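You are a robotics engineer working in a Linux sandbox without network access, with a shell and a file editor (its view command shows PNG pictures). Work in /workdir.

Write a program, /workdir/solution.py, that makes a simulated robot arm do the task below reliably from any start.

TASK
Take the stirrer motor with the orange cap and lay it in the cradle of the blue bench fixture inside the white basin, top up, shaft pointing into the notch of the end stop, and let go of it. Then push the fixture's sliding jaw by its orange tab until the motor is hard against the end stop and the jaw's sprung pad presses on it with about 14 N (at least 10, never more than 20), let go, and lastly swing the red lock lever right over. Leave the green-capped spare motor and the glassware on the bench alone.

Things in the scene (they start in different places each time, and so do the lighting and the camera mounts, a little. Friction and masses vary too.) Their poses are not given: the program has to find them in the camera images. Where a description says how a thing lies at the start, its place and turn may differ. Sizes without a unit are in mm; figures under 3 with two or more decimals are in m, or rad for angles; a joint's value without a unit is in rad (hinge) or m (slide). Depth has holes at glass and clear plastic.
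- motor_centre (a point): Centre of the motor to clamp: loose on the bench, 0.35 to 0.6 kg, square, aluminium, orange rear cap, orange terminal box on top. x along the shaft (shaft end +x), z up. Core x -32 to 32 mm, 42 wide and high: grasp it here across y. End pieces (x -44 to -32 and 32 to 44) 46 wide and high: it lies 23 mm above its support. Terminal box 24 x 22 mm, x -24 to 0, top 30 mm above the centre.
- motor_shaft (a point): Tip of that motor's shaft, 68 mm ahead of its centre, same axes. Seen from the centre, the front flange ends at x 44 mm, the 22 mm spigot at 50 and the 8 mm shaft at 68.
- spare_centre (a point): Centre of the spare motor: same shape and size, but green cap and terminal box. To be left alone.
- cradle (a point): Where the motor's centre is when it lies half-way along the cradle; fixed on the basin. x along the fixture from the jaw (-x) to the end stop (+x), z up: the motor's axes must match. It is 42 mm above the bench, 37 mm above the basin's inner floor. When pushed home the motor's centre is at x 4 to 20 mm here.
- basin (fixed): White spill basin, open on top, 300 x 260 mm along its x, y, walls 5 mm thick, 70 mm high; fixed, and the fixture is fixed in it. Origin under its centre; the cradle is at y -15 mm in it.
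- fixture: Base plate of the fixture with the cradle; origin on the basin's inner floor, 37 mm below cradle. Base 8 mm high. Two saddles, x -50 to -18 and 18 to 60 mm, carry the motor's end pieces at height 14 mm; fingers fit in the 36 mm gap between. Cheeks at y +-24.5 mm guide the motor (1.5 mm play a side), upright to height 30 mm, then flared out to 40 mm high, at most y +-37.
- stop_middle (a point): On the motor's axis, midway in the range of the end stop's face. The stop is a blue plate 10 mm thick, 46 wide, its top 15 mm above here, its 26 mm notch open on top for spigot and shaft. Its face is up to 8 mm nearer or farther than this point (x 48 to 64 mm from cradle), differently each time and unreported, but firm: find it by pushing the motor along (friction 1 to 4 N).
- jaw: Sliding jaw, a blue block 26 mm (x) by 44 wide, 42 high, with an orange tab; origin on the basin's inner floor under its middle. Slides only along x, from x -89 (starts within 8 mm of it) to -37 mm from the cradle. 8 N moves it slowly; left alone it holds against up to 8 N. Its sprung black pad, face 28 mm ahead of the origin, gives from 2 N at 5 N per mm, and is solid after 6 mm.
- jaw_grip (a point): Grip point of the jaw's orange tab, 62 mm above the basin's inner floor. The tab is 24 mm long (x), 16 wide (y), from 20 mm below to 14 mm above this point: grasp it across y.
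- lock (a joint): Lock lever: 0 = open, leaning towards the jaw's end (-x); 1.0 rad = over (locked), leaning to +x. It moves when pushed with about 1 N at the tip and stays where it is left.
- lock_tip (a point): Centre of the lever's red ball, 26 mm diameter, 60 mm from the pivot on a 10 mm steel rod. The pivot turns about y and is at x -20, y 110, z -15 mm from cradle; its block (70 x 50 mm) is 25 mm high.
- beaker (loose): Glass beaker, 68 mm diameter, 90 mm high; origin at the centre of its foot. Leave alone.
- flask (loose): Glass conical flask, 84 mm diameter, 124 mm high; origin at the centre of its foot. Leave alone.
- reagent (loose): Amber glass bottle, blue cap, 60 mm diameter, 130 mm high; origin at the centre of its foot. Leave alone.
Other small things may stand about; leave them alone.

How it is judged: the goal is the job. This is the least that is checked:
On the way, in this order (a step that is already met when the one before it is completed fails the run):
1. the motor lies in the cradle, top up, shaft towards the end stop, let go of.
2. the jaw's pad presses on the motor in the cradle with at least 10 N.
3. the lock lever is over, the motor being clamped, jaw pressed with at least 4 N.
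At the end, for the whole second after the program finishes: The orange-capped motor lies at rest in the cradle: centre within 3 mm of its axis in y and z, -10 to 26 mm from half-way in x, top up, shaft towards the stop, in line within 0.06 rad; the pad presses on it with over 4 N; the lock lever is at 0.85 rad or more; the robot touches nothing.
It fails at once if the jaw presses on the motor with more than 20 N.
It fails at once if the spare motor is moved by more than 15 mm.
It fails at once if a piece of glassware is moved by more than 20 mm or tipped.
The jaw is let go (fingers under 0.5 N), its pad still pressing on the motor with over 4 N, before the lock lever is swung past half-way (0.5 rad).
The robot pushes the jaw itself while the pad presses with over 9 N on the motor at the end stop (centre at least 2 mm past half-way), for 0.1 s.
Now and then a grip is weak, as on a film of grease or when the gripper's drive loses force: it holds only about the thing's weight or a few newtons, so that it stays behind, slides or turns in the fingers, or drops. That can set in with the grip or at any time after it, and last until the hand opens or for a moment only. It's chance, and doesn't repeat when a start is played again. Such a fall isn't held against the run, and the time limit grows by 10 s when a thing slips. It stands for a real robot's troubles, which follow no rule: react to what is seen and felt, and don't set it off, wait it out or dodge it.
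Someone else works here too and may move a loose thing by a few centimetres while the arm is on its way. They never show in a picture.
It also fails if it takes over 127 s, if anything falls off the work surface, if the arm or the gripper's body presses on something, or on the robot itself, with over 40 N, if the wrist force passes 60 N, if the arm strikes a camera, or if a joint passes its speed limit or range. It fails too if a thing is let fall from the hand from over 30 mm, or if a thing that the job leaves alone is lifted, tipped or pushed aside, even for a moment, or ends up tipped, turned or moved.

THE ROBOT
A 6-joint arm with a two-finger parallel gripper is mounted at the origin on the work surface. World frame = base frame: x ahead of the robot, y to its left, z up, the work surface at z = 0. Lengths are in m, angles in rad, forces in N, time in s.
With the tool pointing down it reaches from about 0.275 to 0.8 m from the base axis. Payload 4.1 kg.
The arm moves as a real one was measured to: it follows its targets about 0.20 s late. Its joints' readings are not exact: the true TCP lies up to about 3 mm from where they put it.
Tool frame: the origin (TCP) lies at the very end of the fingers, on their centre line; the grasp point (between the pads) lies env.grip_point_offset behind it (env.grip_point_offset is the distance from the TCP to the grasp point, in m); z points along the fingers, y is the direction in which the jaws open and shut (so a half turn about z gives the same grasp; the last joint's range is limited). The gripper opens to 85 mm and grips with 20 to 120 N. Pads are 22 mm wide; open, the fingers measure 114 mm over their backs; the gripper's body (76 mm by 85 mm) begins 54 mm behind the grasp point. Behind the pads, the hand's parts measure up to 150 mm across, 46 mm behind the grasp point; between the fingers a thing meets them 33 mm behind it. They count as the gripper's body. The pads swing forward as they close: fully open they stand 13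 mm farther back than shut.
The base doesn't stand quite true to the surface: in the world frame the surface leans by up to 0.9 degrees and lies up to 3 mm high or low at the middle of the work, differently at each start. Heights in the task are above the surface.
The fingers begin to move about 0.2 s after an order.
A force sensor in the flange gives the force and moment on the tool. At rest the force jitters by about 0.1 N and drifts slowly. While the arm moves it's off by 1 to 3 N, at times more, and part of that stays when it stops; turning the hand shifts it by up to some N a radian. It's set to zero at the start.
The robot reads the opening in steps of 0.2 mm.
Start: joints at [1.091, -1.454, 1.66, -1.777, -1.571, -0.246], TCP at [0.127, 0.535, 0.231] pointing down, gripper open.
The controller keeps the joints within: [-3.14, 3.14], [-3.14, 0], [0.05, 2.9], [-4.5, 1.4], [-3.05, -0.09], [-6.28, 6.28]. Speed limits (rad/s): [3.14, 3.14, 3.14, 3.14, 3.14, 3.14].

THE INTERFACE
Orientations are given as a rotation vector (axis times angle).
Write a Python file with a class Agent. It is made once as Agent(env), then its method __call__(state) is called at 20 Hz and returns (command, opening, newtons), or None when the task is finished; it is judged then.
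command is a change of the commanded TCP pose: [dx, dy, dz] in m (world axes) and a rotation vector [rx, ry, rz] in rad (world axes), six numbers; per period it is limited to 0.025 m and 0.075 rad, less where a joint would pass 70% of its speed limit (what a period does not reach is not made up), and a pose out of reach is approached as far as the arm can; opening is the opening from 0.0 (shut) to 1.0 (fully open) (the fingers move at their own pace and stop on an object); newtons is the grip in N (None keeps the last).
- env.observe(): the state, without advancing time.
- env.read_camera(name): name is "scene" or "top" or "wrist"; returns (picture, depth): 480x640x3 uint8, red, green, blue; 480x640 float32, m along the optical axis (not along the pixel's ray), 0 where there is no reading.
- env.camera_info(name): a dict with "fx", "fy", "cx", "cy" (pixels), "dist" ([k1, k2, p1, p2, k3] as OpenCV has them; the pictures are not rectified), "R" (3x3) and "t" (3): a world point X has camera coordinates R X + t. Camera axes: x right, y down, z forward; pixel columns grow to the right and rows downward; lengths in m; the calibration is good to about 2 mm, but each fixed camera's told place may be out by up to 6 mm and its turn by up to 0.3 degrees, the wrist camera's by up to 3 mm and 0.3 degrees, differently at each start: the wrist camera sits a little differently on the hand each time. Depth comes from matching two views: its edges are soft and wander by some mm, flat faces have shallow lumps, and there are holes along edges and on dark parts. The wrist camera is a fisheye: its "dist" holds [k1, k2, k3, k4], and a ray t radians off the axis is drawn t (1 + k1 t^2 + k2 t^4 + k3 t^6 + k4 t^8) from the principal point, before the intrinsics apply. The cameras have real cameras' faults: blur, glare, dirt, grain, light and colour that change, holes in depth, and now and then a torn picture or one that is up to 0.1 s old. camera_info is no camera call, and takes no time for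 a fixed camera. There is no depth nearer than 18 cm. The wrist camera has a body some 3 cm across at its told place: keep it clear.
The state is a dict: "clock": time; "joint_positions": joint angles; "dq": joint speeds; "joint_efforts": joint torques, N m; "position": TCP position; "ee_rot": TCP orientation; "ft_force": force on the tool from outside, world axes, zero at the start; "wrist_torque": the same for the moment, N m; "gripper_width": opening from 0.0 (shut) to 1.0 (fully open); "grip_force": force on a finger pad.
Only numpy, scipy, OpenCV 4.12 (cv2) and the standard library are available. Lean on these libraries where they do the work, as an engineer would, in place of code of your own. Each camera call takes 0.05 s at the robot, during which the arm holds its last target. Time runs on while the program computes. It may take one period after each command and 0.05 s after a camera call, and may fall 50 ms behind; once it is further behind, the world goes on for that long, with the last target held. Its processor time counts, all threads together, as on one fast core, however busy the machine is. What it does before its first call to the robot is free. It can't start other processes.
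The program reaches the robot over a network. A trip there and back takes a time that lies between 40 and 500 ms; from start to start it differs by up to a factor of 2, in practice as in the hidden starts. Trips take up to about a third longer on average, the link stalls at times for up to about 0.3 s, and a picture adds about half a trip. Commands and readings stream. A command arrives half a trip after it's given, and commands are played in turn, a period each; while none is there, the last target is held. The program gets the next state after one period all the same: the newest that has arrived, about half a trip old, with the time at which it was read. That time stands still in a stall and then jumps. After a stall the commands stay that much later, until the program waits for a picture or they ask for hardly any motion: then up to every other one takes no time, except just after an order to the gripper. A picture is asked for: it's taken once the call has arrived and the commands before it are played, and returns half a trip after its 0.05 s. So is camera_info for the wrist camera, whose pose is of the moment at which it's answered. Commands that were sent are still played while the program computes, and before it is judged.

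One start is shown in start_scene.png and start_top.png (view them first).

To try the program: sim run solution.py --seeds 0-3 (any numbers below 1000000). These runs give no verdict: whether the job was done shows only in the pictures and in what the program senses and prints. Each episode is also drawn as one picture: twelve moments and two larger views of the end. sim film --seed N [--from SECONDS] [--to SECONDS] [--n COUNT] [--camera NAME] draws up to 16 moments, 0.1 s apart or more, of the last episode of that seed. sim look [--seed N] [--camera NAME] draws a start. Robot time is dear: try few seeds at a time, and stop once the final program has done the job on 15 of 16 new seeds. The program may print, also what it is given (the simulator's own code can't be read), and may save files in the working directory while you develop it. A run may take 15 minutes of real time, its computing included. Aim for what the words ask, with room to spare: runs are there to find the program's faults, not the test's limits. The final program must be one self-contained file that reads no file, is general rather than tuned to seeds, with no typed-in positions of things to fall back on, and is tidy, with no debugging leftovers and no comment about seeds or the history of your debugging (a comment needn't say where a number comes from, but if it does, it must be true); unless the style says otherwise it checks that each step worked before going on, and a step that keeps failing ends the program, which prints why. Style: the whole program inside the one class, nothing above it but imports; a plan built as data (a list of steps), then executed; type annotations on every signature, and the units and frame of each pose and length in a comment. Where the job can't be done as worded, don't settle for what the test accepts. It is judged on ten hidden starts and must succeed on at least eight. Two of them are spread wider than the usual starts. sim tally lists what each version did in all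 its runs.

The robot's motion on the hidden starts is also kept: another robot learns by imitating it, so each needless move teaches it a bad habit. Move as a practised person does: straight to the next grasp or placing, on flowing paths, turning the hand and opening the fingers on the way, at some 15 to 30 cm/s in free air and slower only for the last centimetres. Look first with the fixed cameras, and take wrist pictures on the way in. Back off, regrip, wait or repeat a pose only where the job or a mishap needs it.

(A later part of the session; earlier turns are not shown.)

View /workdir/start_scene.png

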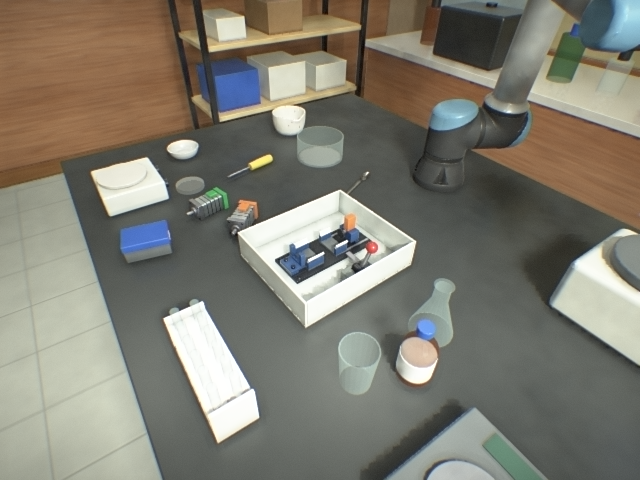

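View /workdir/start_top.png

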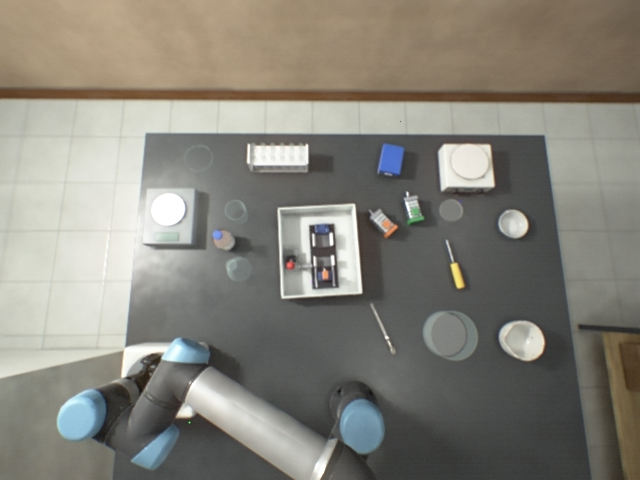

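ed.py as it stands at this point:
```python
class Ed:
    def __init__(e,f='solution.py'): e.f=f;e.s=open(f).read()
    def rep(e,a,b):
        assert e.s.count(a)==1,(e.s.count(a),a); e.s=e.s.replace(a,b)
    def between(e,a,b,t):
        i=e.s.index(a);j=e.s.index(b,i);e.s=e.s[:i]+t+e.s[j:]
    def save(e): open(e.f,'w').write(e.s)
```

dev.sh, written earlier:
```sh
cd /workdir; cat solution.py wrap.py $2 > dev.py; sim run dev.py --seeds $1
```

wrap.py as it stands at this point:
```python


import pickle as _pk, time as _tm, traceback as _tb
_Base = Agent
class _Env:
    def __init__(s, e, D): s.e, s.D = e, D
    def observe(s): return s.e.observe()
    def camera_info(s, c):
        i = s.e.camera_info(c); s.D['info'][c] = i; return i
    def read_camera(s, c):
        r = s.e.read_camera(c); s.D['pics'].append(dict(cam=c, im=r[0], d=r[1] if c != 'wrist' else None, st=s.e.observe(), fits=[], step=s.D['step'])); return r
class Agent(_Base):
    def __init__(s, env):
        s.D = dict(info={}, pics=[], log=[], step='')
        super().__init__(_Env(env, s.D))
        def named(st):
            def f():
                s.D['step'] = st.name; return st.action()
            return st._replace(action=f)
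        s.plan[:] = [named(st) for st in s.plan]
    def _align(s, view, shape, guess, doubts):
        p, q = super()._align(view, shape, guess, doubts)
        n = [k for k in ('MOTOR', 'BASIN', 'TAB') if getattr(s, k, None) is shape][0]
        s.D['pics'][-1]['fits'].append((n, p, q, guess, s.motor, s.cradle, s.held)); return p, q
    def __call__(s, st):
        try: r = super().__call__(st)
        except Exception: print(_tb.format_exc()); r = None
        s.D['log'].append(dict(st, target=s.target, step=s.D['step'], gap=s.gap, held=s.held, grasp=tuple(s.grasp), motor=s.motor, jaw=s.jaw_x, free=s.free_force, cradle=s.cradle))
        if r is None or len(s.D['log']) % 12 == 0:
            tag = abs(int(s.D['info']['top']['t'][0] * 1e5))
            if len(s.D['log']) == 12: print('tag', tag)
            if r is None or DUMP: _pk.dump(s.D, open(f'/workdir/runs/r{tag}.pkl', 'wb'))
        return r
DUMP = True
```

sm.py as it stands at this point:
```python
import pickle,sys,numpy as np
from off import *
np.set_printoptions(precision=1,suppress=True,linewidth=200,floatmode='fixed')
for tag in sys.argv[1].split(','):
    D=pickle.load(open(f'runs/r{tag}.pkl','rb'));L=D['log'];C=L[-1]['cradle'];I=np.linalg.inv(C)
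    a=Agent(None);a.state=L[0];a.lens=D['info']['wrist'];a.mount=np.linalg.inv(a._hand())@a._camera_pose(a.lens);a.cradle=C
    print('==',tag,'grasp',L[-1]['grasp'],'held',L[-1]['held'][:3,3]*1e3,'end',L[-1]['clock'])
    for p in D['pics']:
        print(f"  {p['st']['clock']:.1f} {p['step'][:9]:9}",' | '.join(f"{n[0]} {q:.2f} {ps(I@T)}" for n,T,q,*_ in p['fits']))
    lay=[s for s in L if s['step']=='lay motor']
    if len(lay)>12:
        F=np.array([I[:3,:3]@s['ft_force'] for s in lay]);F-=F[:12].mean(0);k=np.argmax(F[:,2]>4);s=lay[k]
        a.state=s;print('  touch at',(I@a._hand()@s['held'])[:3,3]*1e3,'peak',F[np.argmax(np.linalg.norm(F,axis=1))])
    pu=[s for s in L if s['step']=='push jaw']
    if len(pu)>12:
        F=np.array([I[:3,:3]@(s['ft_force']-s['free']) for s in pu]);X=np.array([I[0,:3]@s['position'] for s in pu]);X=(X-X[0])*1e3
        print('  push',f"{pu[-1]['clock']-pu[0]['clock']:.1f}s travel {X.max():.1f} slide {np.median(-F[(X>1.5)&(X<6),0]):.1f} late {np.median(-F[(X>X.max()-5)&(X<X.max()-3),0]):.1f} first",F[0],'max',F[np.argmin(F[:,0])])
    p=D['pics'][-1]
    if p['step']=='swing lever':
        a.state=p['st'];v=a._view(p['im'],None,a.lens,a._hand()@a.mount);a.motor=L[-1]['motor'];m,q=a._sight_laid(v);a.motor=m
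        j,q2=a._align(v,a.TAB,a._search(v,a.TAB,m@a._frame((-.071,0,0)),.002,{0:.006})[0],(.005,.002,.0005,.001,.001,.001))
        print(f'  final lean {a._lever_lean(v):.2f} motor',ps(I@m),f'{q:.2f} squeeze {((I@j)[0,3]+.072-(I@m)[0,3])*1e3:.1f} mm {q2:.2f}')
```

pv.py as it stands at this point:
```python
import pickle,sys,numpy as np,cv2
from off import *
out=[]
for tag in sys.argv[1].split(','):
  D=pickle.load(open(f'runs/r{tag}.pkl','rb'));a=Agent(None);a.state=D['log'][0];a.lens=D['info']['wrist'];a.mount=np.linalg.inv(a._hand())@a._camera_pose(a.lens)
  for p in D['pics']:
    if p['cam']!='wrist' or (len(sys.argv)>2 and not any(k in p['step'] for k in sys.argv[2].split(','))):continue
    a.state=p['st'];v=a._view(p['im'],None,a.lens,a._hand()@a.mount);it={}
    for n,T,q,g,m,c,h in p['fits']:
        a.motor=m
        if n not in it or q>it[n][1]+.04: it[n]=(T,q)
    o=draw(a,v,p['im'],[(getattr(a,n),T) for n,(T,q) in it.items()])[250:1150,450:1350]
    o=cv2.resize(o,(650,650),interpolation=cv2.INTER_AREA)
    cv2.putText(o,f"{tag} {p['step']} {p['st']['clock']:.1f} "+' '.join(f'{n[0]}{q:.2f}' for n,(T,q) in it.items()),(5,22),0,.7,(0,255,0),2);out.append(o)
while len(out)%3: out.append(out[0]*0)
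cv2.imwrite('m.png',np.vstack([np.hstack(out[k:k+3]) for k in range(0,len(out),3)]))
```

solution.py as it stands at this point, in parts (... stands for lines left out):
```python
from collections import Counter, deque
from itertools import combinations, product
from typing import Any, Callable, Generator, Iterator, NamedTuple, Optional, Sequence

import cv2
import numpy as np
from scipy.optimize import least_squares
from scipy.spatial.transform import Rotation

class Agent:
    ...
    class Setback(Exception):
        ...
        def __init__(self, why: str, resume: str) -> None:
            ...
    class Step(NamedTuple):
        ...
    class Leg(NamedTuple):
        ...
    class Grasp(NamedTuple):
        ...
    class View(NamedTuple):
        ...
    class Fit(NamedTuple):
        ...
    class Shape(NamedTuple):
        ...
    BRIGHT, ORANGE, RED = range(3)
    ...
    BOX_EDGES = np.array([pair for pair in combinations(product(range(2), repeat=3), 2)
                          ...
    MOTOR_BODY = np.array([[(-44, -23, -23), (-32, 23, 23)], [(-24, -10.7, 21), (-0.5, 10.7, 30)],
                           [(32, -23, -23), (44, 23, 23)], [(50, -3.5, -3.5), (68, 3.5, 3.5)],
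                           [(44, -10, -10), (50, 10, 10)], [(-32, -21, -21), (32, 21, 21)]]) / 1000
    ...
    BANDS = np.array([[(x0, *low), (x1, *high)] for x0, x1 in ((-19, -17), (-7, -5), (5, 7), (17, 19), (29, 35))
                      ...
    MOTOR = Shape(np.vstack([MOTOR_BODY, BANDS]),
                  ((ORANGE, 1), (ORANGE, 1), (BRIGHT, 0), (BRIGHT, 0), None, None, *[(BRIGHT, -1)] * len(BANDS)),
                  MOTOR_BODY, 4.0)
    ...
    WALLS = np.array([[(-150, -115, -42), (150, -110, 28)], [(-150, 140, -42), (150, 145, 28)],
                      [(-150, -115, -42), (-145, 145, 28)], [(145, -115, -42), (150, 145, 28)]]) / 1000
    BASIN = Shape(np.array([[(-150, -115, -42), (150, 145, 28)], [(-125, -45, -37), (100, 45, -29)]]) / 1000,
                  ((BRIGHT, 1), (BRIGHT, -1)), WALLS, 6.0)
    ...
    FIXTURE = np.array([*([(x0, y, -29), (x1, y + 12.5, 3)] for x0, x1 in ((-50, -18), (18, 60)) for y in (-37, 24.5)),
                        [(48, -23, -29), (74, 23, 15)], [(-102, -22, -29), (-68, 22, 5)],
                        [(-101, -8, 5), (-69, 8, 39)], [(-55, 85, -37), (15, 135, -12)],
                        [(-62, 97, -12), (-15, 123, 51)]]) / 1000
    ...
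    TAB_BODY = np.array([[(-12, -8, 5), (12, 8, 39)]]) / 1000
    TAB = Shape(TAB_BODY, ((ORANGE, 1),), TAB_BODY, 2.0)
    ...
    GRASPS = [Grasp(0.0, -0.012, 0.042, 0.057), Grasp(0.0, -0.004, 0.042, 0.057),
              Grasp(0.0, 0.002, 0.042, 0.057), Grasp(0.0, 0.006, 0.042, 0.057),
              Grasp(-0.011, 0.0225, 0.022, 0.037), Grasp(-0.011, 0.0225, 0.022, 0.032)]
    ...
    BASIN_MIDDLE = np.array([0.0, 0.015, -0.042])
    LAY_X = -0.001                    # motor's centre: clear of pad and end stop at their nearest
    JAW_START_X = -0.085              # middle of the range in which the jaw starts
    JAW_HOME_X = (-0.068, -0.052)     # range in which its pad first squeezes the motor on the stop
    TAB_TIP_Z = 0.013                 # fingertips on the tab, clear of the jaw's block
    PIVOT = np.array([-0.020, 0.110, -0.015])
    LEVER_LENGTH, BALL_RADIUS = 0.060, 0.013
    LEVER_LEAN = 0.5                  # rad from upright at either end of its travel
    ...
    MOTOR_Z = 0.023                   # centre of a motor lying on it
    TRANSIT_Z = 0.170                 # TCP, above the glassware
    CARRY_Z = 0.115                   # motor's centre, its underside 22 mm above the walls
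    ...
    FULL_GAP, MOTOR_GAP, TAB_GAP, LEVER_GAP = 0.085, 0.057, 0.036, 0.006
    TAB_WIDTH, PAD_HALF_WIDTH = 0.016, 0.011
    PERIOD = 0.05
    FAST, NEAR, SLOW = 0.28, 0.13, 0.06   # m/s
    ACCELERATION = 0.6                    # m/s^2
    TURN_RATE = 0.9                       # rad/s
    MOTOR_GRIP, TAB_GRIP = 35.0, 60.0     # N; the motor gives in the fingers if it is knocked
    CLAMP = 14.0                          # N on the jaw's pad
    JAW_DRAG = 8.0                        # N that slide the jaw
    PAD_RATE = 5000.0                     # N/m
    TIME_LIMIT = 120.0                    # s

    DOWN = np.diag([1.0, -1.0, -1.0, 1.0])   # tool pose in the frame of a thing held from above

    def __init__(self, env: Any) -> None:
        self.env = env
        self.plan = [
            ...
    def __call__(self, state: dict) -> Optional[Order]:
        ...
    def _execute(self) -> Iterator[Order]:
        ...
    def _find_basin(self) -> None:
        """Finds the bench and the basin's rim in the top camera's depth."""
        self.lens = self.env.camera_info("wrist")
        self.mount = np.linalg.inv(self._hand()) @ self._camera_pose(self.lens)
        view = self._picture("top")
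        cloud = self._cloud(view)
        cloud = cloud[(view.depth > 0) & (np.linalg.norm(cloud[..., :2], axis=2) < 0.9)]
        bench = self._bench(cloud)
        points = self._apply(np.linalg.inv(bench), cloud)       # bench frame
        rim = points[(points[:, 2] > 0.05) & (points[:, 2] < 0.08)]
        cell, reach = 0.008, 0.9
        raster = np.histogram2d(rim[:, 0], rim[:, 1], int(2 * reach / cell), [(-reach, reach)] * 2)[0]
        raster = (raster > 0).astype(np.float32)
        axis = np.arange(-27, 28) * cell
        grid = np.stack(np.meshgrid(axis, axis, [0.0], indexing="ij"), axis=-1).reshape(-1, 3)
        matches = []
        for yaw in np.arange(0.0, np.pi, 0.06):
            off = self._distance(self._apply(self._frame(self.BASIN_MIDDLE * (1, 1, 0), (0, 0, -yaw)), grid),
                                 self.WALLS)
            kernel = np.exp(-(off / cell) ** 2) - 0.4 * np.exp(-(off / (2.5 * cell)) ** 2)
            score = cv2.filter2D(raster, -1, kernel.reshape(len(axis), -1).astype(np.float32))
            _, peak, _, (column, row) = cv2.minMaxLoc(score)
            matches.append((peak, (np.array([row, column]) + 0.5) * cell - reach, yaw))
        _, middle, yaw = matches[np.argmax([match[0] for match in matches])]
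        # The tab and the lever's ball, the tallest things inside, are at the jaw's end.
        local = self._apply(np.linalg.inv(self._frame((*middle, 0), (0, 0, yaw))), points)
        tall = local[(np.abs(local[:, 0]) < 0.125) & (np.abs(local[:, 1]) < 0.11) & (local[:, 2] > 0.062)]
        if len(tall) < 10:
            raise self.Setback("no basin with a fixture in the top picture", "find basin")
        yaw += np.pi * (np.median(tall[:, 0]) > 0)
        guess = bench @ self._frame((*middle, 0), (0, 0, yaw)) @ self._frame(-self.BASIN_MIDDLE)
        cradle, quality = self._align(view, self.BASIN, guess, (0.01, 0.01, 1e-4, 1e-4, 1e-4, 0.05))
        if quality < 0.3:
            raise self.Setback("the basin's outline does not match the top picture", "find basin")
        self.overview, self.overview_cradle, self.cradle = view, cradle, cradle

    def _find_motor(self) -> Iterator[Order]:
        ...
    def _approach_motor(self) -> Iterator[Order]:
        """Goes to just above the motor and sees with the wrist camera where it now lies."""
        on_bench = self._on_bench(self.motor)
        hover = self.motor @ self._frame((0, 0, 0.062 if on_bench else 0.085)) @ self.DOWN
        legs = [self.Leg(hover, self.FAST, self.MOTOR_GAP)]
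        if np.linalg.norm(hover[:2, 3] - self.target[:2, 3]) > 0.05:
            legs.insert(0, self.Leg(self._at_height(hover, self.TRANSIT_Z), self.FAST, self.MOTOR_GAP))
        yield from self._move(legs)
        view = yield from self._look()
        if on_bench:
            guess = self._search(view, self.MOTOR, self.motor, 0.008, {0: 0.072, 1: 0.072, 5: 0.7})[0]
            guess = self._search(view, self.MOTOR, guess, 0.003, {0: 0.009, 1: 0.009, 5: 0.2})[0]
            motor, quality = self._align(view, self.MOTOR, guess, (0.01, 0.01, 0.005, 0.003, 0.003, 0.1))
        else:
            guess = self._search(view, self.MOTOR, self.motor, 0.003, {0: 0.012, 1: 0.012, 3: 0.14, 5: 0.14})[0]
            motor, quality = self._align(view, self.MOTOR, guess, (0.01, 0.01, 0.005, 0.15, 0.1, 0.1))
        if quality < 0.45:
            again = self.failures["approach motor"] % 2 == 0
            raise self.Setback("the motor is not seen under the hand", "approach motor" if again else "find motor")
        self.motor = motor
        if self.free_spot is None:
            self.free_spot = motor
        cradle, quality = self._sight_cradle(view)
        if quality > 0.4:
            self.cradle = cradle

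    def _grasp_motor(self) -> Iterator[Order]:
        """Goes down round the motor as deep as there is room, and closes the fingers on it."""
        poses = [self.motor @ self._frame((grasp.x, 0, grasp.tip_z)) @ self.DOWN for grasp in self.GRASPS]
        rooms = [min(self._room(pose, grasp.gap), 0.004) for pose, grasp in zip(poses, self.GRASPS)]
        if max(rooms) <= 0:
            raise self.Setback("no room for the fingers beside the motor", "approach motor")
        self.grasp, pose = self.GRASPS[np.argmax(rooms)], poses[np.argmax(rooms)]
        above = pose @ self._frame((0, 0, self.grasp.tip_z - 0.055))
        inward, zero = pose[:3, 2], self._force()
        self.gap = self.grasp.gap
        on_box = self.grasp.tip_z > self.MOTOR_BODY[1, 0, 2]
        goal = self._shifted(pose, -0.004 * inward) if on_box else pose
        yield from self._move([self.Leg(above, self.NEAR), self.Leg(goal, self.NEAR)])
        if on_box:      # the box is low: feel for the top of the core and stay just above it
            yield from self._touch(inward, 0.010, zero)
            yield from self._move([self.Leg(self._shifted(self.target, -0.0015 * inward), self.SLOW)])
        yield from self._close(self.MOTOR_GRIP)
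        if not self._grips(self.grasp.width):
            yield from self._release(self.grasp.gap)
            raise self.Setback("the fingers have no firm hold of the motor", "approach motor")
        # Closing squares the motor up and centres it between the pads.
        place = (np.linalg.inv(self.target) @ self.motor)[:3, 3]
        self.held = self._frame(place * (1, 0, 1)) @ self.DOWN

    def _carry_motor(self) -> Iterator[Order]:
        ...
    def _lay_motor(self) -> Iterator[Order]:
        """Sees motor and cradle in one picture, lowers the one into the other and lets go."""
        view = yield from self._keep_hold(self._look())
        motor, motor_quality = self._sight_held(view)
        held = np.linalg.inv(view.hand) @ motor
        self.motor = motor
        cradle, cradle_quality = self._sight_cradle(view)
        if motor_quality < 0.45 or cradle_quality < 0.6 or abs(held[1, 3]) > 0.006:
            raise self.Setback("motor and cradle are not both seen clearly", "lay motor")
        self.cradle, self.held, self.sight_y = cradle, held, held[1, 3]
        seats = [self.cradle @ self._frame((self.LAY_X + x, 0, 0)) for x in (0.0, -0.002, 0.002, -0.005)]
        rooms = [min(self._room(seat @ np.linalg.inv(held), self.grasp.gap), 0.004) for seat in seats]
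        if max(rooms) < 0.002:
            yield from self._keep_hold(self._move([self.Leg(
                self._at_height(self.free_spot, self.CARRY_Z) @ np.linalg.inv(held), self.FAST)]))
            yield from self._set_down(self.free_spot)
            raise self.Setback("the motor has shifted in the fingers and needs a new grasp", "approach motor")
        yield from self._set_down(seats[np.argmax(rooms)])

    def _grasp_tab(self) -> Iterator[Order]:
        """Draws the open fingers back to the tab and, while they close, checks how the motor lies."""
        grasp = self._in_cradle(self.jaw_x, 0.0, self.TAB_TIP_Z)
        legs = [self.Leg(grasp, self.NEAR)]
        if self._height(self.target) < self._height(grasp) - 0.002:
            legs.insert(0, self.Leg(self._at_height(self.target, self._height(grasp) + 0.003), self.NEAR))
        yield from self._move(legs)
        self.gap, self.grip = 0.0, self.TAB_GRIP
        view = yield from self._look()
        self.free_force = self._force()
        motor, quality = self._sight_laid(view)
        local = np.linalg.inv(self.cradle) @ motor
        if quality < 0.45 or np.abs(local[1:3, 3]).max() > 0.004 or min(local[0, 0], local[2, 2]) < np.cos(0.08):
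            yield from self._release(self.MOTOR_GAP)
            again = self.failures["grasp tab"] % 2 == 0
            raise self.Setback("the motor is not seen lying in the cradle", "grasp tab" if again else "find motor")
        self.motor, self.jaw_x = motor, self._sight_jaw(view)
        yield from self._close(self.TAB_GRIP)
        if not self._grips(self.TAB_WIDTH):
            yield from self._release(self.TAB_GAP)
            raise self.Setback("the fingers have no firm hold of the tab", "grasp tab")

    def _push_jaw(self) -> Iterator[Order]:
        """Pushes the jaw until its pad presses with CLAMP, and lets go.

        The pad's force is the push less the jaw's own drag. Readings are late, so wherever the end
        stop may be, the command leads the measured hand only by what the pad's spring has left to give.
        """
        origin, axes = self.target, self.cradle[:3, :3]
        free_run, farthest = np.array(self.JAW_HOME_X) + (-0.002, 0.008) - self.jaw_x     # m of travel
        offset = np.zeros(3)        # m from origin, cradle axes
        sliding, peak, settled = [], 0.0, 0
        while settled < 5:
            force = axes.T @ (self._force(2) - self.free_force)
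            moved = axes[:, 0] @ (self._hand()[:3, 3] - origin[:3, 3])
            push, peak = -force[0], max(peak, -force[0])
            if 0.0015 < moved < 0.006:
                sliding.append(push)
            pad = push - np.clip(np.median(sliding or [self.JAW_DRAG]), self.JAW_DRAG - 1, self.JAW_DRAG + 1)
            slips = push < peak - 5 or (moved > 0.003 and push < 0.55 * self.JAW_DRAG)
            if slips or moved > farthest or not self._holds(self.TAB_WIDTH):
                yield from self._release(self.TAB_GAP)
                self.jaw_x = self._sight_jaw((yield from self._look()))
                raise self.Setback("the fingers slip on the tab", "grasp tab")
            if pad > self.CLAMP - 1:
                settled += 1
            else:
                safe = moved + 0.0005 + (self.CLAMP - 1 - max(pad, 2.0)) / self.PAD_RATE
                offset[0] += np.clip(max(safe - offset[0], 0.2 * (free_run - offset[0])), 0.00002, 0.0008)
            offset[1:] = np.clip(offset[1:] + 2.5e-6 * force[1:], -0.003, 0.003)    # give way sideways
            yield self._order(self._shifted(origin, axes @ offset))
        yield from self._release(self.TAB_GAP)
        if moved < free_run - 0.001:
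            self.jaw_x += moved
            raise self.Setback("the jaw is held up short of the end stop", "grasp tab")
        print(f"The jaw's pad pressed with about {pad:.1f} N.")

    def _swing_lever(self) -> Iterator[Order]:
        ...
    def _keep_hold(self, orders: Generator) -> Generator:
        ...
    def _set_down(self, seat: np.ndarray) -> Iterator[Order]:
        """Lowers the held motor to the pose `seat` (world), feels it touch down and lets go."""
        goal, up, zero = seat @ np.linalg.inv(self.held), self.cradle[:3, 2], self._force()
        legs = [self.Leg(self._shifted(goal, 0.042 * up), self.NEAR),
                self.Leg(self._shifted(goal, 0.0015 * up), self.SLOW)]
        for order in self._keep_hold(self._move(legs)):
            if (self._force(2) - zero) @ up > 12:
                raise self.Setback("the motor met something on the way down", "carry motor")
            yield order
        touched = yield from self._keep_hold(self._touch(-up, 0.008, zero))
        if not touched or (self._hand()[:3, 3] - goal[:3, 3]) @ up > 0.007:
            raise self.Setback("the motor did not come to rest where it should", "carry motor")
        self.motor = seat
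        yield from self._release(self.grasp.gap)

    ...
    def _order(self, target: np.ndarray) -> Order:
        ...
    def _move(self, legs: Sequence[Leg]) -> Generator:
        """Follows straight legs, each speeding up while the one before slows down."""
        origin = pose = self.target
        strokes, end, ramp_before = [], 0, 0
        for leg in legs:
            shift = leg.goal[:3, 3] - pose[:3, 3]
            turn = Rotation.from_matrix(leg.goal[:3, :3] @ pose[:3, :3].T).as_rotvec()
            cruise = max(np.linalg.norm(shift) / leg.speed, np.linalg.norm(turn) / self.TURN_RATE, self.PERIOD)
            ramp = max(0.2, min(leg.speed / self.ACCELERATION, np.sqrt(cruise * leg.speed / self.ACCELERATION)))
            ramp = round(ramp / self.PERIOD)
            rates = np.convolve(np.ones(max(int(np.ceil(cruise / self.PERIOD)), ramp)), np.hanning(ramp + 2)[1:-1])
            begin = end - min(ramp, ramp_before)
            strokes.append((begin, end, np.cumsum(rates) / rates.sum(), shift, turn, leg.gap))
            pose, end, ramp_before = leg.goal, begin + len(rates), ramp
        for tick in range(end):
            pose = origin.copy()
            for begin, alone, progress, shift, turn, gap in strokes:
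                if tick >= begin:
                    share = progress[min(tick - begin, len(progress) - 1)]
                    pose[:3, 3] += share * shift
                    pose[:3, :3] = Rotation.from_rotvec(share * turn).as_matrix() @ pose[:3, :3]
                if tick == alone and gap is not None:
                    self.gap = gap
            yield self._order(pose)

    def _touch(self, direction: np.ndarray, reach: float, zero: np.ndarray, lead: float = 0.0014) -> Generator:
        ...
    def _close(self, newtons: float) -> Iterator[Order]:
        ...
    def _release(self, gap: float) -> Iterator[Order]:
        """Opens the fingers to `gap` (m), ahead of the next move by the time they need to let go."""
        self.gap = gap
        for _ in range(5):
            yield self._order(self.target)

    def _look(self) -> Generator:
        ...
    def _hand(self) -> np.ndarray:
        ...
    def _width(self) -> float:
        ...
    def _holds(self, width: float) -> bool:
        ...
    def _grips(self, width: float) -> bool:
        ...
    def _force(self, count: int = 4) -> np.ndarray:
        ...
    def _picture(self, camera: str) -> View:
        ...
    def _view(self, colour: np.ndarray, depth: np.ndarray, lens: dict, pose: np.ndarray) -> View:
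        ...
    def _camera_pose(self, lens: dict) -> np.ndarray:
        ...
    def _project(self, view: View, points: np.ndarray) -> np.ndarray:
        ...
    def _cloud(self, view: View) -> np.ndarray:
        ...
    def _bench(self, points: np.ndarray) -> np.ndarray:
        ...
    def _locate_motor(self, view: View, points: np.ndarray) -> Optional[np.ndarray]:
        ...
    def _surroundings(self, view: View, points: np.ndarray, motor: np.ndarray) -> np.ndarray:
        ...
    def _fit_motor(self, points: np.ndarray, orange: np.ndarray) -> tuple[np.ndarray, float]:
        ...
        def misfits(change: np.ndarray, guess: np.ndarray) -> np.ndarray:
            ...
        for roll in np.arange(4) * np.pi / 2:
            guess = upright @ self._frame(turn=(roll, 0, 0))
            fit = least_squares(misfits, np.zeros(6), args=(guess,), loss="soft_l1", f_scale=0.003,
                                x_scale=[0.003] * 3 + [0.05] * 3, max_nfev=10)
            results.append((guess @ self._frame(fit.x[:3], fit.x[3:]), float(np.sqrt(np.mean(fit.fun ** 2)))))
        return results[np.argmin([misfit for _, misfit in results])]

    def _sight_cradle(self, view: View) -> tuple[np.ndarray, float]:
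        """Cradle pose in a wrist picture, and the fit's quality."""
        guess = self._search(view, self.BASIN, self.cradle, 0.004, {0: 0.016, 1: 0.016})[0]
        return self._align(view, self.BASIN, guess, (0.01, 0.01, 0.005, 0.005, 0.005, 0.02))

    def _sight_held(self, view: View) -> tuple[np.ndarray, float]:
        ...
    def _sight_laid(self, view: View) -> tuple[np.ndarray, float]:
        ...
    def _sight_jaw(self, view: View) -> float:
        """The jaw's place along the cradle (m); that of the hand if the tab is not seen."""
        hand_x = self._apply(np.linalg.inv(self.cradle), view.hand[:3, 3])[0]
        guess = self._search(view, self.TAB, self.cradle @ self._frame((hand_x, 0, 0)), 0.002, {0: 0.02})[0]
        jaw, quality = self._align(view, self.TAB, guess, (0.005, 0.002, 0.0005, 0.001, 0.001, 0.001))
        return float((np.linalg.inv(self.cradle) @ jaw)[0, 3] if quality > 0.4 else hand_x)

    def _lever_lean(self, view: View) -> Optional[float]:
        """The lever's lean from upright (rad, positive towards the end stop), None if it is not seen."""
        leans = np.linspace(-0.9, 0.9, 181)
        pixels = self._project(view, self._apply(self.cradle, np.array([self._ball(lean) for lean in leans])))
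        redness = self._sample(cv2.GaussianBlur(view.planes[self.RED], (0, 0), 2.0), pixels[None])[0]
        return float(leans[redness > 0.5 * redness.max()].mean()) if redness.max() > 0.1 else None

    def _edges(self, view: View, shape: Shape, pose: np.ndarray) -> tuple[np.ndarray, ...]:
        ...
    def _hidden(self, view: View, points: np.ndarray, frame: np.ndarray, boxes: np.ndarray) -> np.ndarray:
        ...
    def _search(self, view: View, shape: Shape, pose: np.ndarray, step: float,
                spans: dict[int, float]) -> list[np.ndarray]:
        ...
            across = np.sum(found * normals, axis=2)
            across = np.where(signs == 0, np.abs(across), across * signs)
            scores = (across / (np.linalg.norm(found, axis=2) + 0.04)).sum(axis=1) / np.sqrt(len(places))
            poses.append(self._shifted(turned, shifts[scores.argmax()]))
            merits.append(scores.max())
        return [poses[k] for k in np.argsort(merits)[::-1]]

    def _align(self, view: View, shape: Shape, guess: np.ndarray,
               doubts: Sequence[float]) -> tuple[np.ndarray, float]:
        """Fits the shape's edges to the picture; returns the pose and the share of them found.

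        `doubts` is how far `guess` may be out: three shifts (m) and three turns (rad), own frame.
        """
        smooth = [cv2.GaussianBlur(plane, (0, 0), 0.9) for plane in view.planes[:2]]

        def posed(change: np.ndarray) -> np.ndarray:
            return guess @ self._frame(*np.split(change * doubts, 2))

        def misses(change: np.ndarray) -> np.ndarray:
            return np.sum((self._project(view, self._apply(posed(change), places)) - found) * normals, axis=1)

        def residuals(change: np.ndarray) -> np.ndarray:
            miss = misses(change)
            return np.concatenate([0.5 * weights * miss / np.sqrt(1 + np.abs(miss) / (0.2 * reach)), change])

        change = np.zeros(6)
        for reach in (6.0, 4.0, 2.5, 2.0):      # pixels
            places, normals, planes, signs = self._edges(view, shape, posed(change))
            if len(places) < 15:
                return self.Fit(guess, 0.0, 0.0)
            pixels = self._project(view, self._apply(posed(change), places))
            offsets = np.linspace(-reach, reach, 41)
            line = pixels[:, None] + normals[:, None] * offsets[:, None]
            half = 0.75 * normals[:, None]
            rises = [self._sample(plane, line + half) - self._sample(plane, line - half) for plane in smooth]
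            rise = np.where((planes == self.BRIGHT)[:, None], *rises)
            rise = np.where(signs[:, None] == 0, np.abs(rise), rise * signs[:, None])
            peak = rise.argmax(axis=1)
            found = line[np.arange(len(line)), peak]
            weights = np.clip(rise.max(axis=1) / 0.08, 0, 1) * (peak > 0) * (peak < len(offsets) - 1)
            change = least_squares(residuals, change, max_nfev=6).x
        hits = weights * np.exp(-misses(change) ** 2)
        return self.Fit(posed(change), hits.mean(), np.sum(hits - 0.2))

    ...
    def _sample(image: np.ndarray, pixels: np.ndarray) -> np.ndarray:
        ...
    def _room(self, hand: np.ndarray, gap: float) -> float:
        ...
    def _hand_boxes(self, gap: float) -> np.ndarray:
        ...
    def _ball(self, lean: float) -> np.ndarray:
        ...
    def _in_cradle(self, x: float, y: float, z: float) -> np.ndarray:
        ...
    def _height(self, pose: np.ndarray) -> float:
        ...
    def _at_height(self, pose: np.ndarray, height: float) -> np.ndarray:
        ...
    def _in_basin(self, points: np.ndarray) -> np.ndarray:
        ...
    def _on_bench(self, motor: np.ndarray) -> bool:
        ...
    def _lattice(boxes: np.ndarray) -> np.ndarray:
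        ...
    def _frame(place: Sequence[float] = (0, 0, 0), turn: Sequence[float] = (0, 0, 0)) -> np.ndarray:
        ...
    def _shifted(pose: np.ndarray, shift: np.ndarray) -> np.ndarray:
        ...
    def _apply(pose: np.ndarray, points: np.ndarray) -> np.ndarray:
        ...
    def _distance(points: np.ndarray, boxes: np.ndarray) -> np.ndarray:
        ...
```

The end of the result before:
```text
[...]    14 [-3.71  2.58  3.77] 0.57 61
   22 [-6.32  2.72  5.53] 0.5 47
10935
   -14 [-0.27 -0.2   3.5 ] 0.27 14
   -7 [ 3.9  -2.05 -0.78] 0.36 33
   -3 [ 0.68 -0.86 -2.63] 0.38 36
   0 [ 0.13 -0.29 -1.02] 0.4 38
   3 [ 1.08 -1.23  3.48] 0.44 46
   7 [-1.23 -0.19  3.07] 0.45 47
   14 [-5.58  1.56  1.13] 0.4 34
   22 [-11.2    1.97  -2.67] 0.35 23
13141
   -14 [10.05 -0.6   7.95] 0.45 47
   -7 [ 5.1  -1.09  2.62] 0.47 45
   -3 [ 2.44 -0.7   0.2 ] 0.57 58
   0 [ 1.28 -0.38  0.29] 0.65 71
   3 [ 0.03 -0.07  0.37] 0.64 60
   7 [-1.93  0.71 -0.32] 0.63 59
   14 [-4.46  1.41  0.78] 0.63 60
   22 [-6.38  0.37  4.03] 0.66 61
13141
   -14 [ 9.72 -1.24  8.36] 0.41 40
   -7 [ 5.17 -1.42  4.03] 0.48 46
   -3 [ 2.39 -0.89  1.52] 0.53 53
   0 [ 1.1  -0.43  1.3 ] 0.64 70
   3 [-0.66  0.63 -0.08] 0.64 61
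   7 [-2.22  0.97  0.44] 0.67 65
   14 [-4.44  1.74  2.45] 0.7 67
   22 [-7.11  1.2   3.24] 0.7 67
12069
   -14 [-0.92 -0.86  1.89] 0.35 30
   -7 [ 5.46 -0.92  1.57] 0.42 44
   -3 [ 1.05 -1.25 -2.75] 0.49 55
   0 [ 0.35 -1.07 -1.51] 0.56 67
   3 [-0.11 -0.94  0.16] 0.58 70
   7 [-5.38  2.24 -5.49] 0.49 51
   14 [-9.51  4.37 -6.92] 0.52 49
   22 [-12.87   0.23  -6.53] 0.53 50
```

```bash
cd /workdir; python3 - <<'E'
from ed import Ed
e=Ed()
e.rep("""        cradle, quality = self._align(view, self.BASIN, guess, (0.01, 0.01, 1e-4, 1e-4, 1e-4, 0.05))
        if quality < 0.3:""","""        fit = self._align(view, self.BASIN, guess, (0.01, 0.01, 1e-4, 1e-4, 1e-4, 0.05))
        if fit.quality < 0.3:""")
e.rep("= view, cradle, cradle","= view, fit.pose, fit.pose")
e.between("        if on_bench:\n            guess","    def _grasp_motor",'''        if on_bench:
            rise = self._sight_bench(view) * self.cradle[:3, 2]
            self.cradle = self._shifted(self.cradle, rise)
            self.motor = self._at_height(self.motor, self.MOTOR_Z)
            guess = self._search(view, self.MOTOR, self.motor, 0.008, {0: 0.072, 1: 0.072, 5: 0.7})[0]
            guess = self._search(view, self.MOTOR, guess, 0.002, {0: 0.008, 1: 0.008, 5: 0.18})[0]
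            fit = self._align(view, self.MOTOR, guess, (0.01, 0.01, 0.0005, 0.003, 0.003, 0.1))
        else:
            guesses = self._search(view, self.MOTOR, self.motor, 0.003, {0: 0.009, 1: 0.009, 3: 0.14, 5: 0.14})
            fit = self._best_fit(view, guesses[:3], (0.01, 0.01, 0.005, 0.15, 0.05, 0.1))
        if fit.quality < self.MOTOR_QUALITY:
            again = self.failures["approach motor"] % 2 == 0
            raise self.Setback("the motor is not seen under the hand", "approach motor" if again else "find motor")
        self.motor = fit.pose
        if self.free_spot is None:
            self.free_spot = fit.pose
        if self._distance(self._apply(np.linalg.inv(self.cradle), self.motor[None, :3, 3]), self.WALLS)[0] < 0.11:
            fit = self._sight_cradle(view)      # a wall may be in the hand's way: place it exactly
            if fit.quality > 0.4:
                self.cradle = fit.pose

''')
e.rep("place = (np.linalg.inv(self.target) @ self.motor)[:3, 3]","place = (np.linalg.inv(self._hand()) @ self.motor)[:3, 3]")
e.between("        motor, motor_quality = self._sight_held(view)","        seats = [",'''        motor = self._sight_held(view)
        self.motor, held = motor.pose, np.linalg.inv(view.hand) @ motor.pose
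        cradle = self._sight_cradle(view)
        if motor.quality < self.MOTOR_QUALITY or cradle.quality < 0.6 or abs(held[1, 3]) > 0.006:
            raise self.Setback("motor and cradle are not both seen clearly", "lay motor")
        self.cradle, self.held, self.sight_y = cradle.pose, held, held[1, 3]
''')
e.rep("""        motor, quality = self._sight_laid(view)
        local = np.linalg.inv(self.cradle) @ motor
        if quality < 0.45 or np.abs(local[1:3, 3]).max() > 0.004 or min(local[0, 0], local[2, 2]) < np.cos(0.08):
""","""        motor = self._sight_laid(view)
        local = np.linalg.inv(self.cradle) @ motor.pose
        in_line = np.abs(local[1:3, 3]).max() < 0.004 and min(local[0, 0], local[2, 2]) > np.cos(0.08)
        if motor.quality < self.MOTOR_QUALITY or not in_line:
""")
e.rep("self.motor, self.jaw_x = motor, self._sight_jaw(view)","self.motor, self.jaw_x = motor.pose, self._sight_jaw(view)")
e.rep("""                safe = moved + 0.0005 + (self.CLAMP - 1 - max(pad, 2.0)) / self.PAD_RATE
                offset[0] += np.clip(max(safe - offset[0], 0.2 * (free_run - offset[0])), 0.00002, 0.0008)
            offset[1:] = np.clip(offset[1:] + 2.5e-6 * force[1:], -0.003, 0.003)    # give way sideways
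""","""                safe = moved + self.ARM_GIVE + (self.CLAMP - 1 - max(pad, 2.0)) / self.PAD_RATE
                offset[0] += np.clip(max(safe - offset[0], 0.2 * (free_run - offset[0])), 0.00003, 0.0008)
            if pad < 6:     # give way to what the slide does not allow
                offset[1:] = np.clip(offset[1:] + 2.5e-6 * force[1:], -0.003, 0.003)
""")
e.rep("    TIME_LIMIT =","    ARM_GIVE = 0.0013                     # m by which the arm yields under the full push\n    MOTOR_QUALITY = 0.3                   # least quality of a fit to the motor\n    TIME_LIMIT =")
e.rep("""        self.motor = seat
        yield from self._release(self.grasp.gap)""","""        self.motor = seat
        yield from self._release(self.MOTOR_GAP)""")
e.rep("""        self.gap = gap
        for _ in range(5):""","""        self.gap = gap
        for _ in range(3 + int(np.ceil(abs(gap - self._width()) / 0.010))):""")
e.between("    def _sight_cradle","    def _lever_lean",'''    def _sight_bench(self, view: View) -> float:
        """By how much (m) the wrist camera's depth has the bench round the motor higher than thought."""
        spread = np.linspace(-0.1, 0.1, 21)
        points = np.array(list(product(spread, spread, [0.0]))) + (np.linalg.inv(self.cradle) @ self.motor)[:3, 3]
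        points[:, 2] = self.BASIN_MIDDLE[2]
        points = self._apply(self.cradle, points[~self._in_basin(points)])
        pixels = self._project(view, points[None]).astype(np.float32)
        depths = cv2.remap(view.depth, pixels, None, cv2.INTER_NEAREST)[0]
        rays = points - view.pose[:3, 3]
        rises = (depths / (rays @ view.pose[:3, 2]) - 1) * (rays @ self.cradle[:3, 2])
        rises = rises[np.abs(rises) < 0.016]
        return float(np.median(rises)) if len(rises) > 20 else 0.0

    def _sight_cradle(self, view: View) -> Fit:
        """The cradle in a wrist picture."""
        guess = self._search(view, self.BASIN, self.cradle, 0.004, {0: 0.024, 1: 0.024})[0]
        return self._align(view, self.BASIN, guess, (0.01, 0.01, 0.005, 0.005, 0.005, 0.02))

    def _sight_held(self, view: View) -> Fit:
        """The motor in the fingers: as it was grasped, unless it has clearly slid or turned."""
        expected = view.hand @ self.held
        guess = self._search(view, self.MOTOR, expected, 0.001, {0: 0.001, 1: 0.005, 2: 0.001})[0]
        firm = self._align(view, self.MOTOR, guess, (0.001, 0.005, 0.0006, 0.003, 0.005, 0.003))
        if firm.quality > 0.5:
            return firm
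        guesses = self._search(view, self.MOTOR, firm.pose @ self._frame((0, 0, -0.012)), 0.003,
                               {0: 0.006, 1: 0.003, 2: 0.015, 4: 0.7})
        slipped = self._best_fit(view, guesses[:4], (0.005, 0.005, 0.006, 0.003, 0.08, 0.003))
        return slipped if slipped.evidence > 1.25 * firm.evidence + 8 else firm

    def _sight_laid(self, view: View) -> Fit:
        """The motor where it should be lying in the cradle."""
        guess = self._search(view, self.MOTOR, self.cradle, 0.002, {0: 0.024, 1: 0.004, 2: 0.004})[0]
        return self._align(view, self.MOTOR, guess, (0.005, 0.003, 0.003, 0.02, 0.03, 0.03))

    def _sight_jaw(self, view: View) -> float:
        """The jaw's place along the cradle (m); that of the hand if the tab is not seen."""
        hand_x = self._apply(np.linalg.inv(self.cradle), view.hand[:3, 3])[0]
        guess = self._search(view, self.TAB, self.cradle @ self._frame((hand_x, 0, 0)), 0.002, {0: 0.02})[0]
        fit = self._align(view, self.TAB, guess, (0.005, 0.002, 0.0005, 0.001, 0.001, 0.001))
        return float((np.linalg.inv(self.cradle) @ fit.pose)[0, 3] if fit.quality > 0.3 else hand_x)

''')
e.rep('''    def _align(self, view: View, shape: Shape, guess: np.ndarray,
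               doubts: Sequence[float]) -> tuple[np.ndarray, float]:
        """Fits the shape's edges to the picture; returns the pose and the share of them found.''','''    def _best_fit(self, view: View, guesses: Sequence[np.ndarray], doubts: Sequence[float]) -> Fit:
        """The best-founded fit of the motor from several first guesses."""
        return max((self._align(view, self.MOTOR, guess, doubts) for guess in guesses), key=attrgetter("evidence"))

    def _align(self, view: View, shape: Shape, guess: np.ndarray, doubts: Sequence[float]) -> Fit:
        """Fits the shape's edges to the picture.''')
e.rep("from typing","from operator import attrgetter\nfrom typing")
e.save()
e=Ed('wrap.py');e.rep("p, q = super()._align(view, shape, guess, doubts)","F = super()._align(view, shape, guess, doubts); p, q = F[:2]");e.rep("s.held)); return p, q","s.held, F[2])); return F")
e.rep("r[1] if c != 'wrist' else None","r[1].astype('f2')");e.save()
e=Ed('sm.py');e.rep("m,q=a._sight_laid(v)","m,q,_=a._sight_laid(v)");e.rep("j,q2=","j,q2,_=");e.rep("{q:.2f} {ps(I@T)}\" for n,T,q,*_ in","{q:.2f}/{_[-1]:.0f} {ps(I@T)}\" for n,T,q,*_ in");e.save()
e=Ed('pv.py');e.rep("g,m,c,h in","g,m,c,h,*_ in");e.save()
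E
cat > x2.py <<'E'
_rel=Agent._release
def _r(s,gap):
    if s.D['step']!='push jaw': yield from _rel(s,gap); return
    def sq(v):
        m=s._align(v,s.MOTOR,s._search(v,s.MOTOR,s.cradle,.001,{0:.024,1:.002})[0],(.005,.003,1e-5,1e-4,1e-4,.02)).pose
        j=s._align(v,s.TAB,s._search(v,s.TAB,s.cradle@s._frame((-.06,0,0)),.001,{0:.014})[0],(.005,.002,1e-5,1e-4,1e-4,1e-4)).pose
        I=np.linalg.inv(s.cradle);return round((I@m)[0,3]*1e3,2),round(((I@j)[0,3]-(I@m)[0,3]+.072)*1e3,2)
    a=sq((yield from s._look()))
    yield from _rel(s,gap)
    for k in range(6): yield s._order(s.target)
    b=sq((yield from s._look()))
    for k in range(40): yield s._order(s.target)
    print('motor x, squeeze held/released/later',a,b,sq((yield from s._look())))
Agent._release=_r
E
bash dev.sh 3-5 x2.py
```

```text
seed 3: ran (41.01 s, 0.83 s of it while the program computed)
  peaks (forces smoothed over 0.04 s; joint_speed as a share of its limit): {'wrist_N': 25.62, 'joint_speed': 0.22}; upsets: ['motor was moved 25 mm at 4.5 s']
  printed:
    tag 13141
    motor x, squeeze held/released/later (np.float64(13.98), np.float64(2.02)) (np.float64(13.71), np.float64(0.96)) (np.float64(13.71), np.float64(0.98))
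    The jaw's pad pressed with about 13.6 N.
    Done after 39.5 s.
seed 4: ran (33.38 s, 0.82 s of it while the program computed)
  peaks (forces smoothed over 0.04 s; joint_speed as a share of its limit): {'wrist_N': 24.34, 'joint_speed': 0.23}
  printed:
    tag 8472
    motor x, squeeze held/released/later (np.float64(17.27), np.float64(-5.24)) (np.float64(17.0), np.float64(1.12)) (np.float64(17.0), np.float64(1.12))
    The jaw's pad pressed with about 13.5 N.
    Done after 31.9 s.
seed 5: ran (32.67 s, 0.84 s of it while the program computed)
  peaks (forces smoothed over 0.04 s; joint_speed as a share of its limit): {'wrist_N': 25.6, 'joint_speed': 0.25}
  printed:
    tag 12792
    motor x, squeeze held/released/later (np.float64(19.87), np.float64(2.06)) (np.float64(19.62), np.float64(0.83)) (np.float64(19.61), np.float64(0.91))
    The jaw's pad pressed with about 13.4 N.
    Done after 31.2 s.
seed 3 drawn, picture: /workdir/pics/film_15_3.png
seed 4 drawn, picture: /workdir/pics/film_15_4.png
seed 5 drawn, picture: /workdir/pics/film_15_5.png
3 run
```

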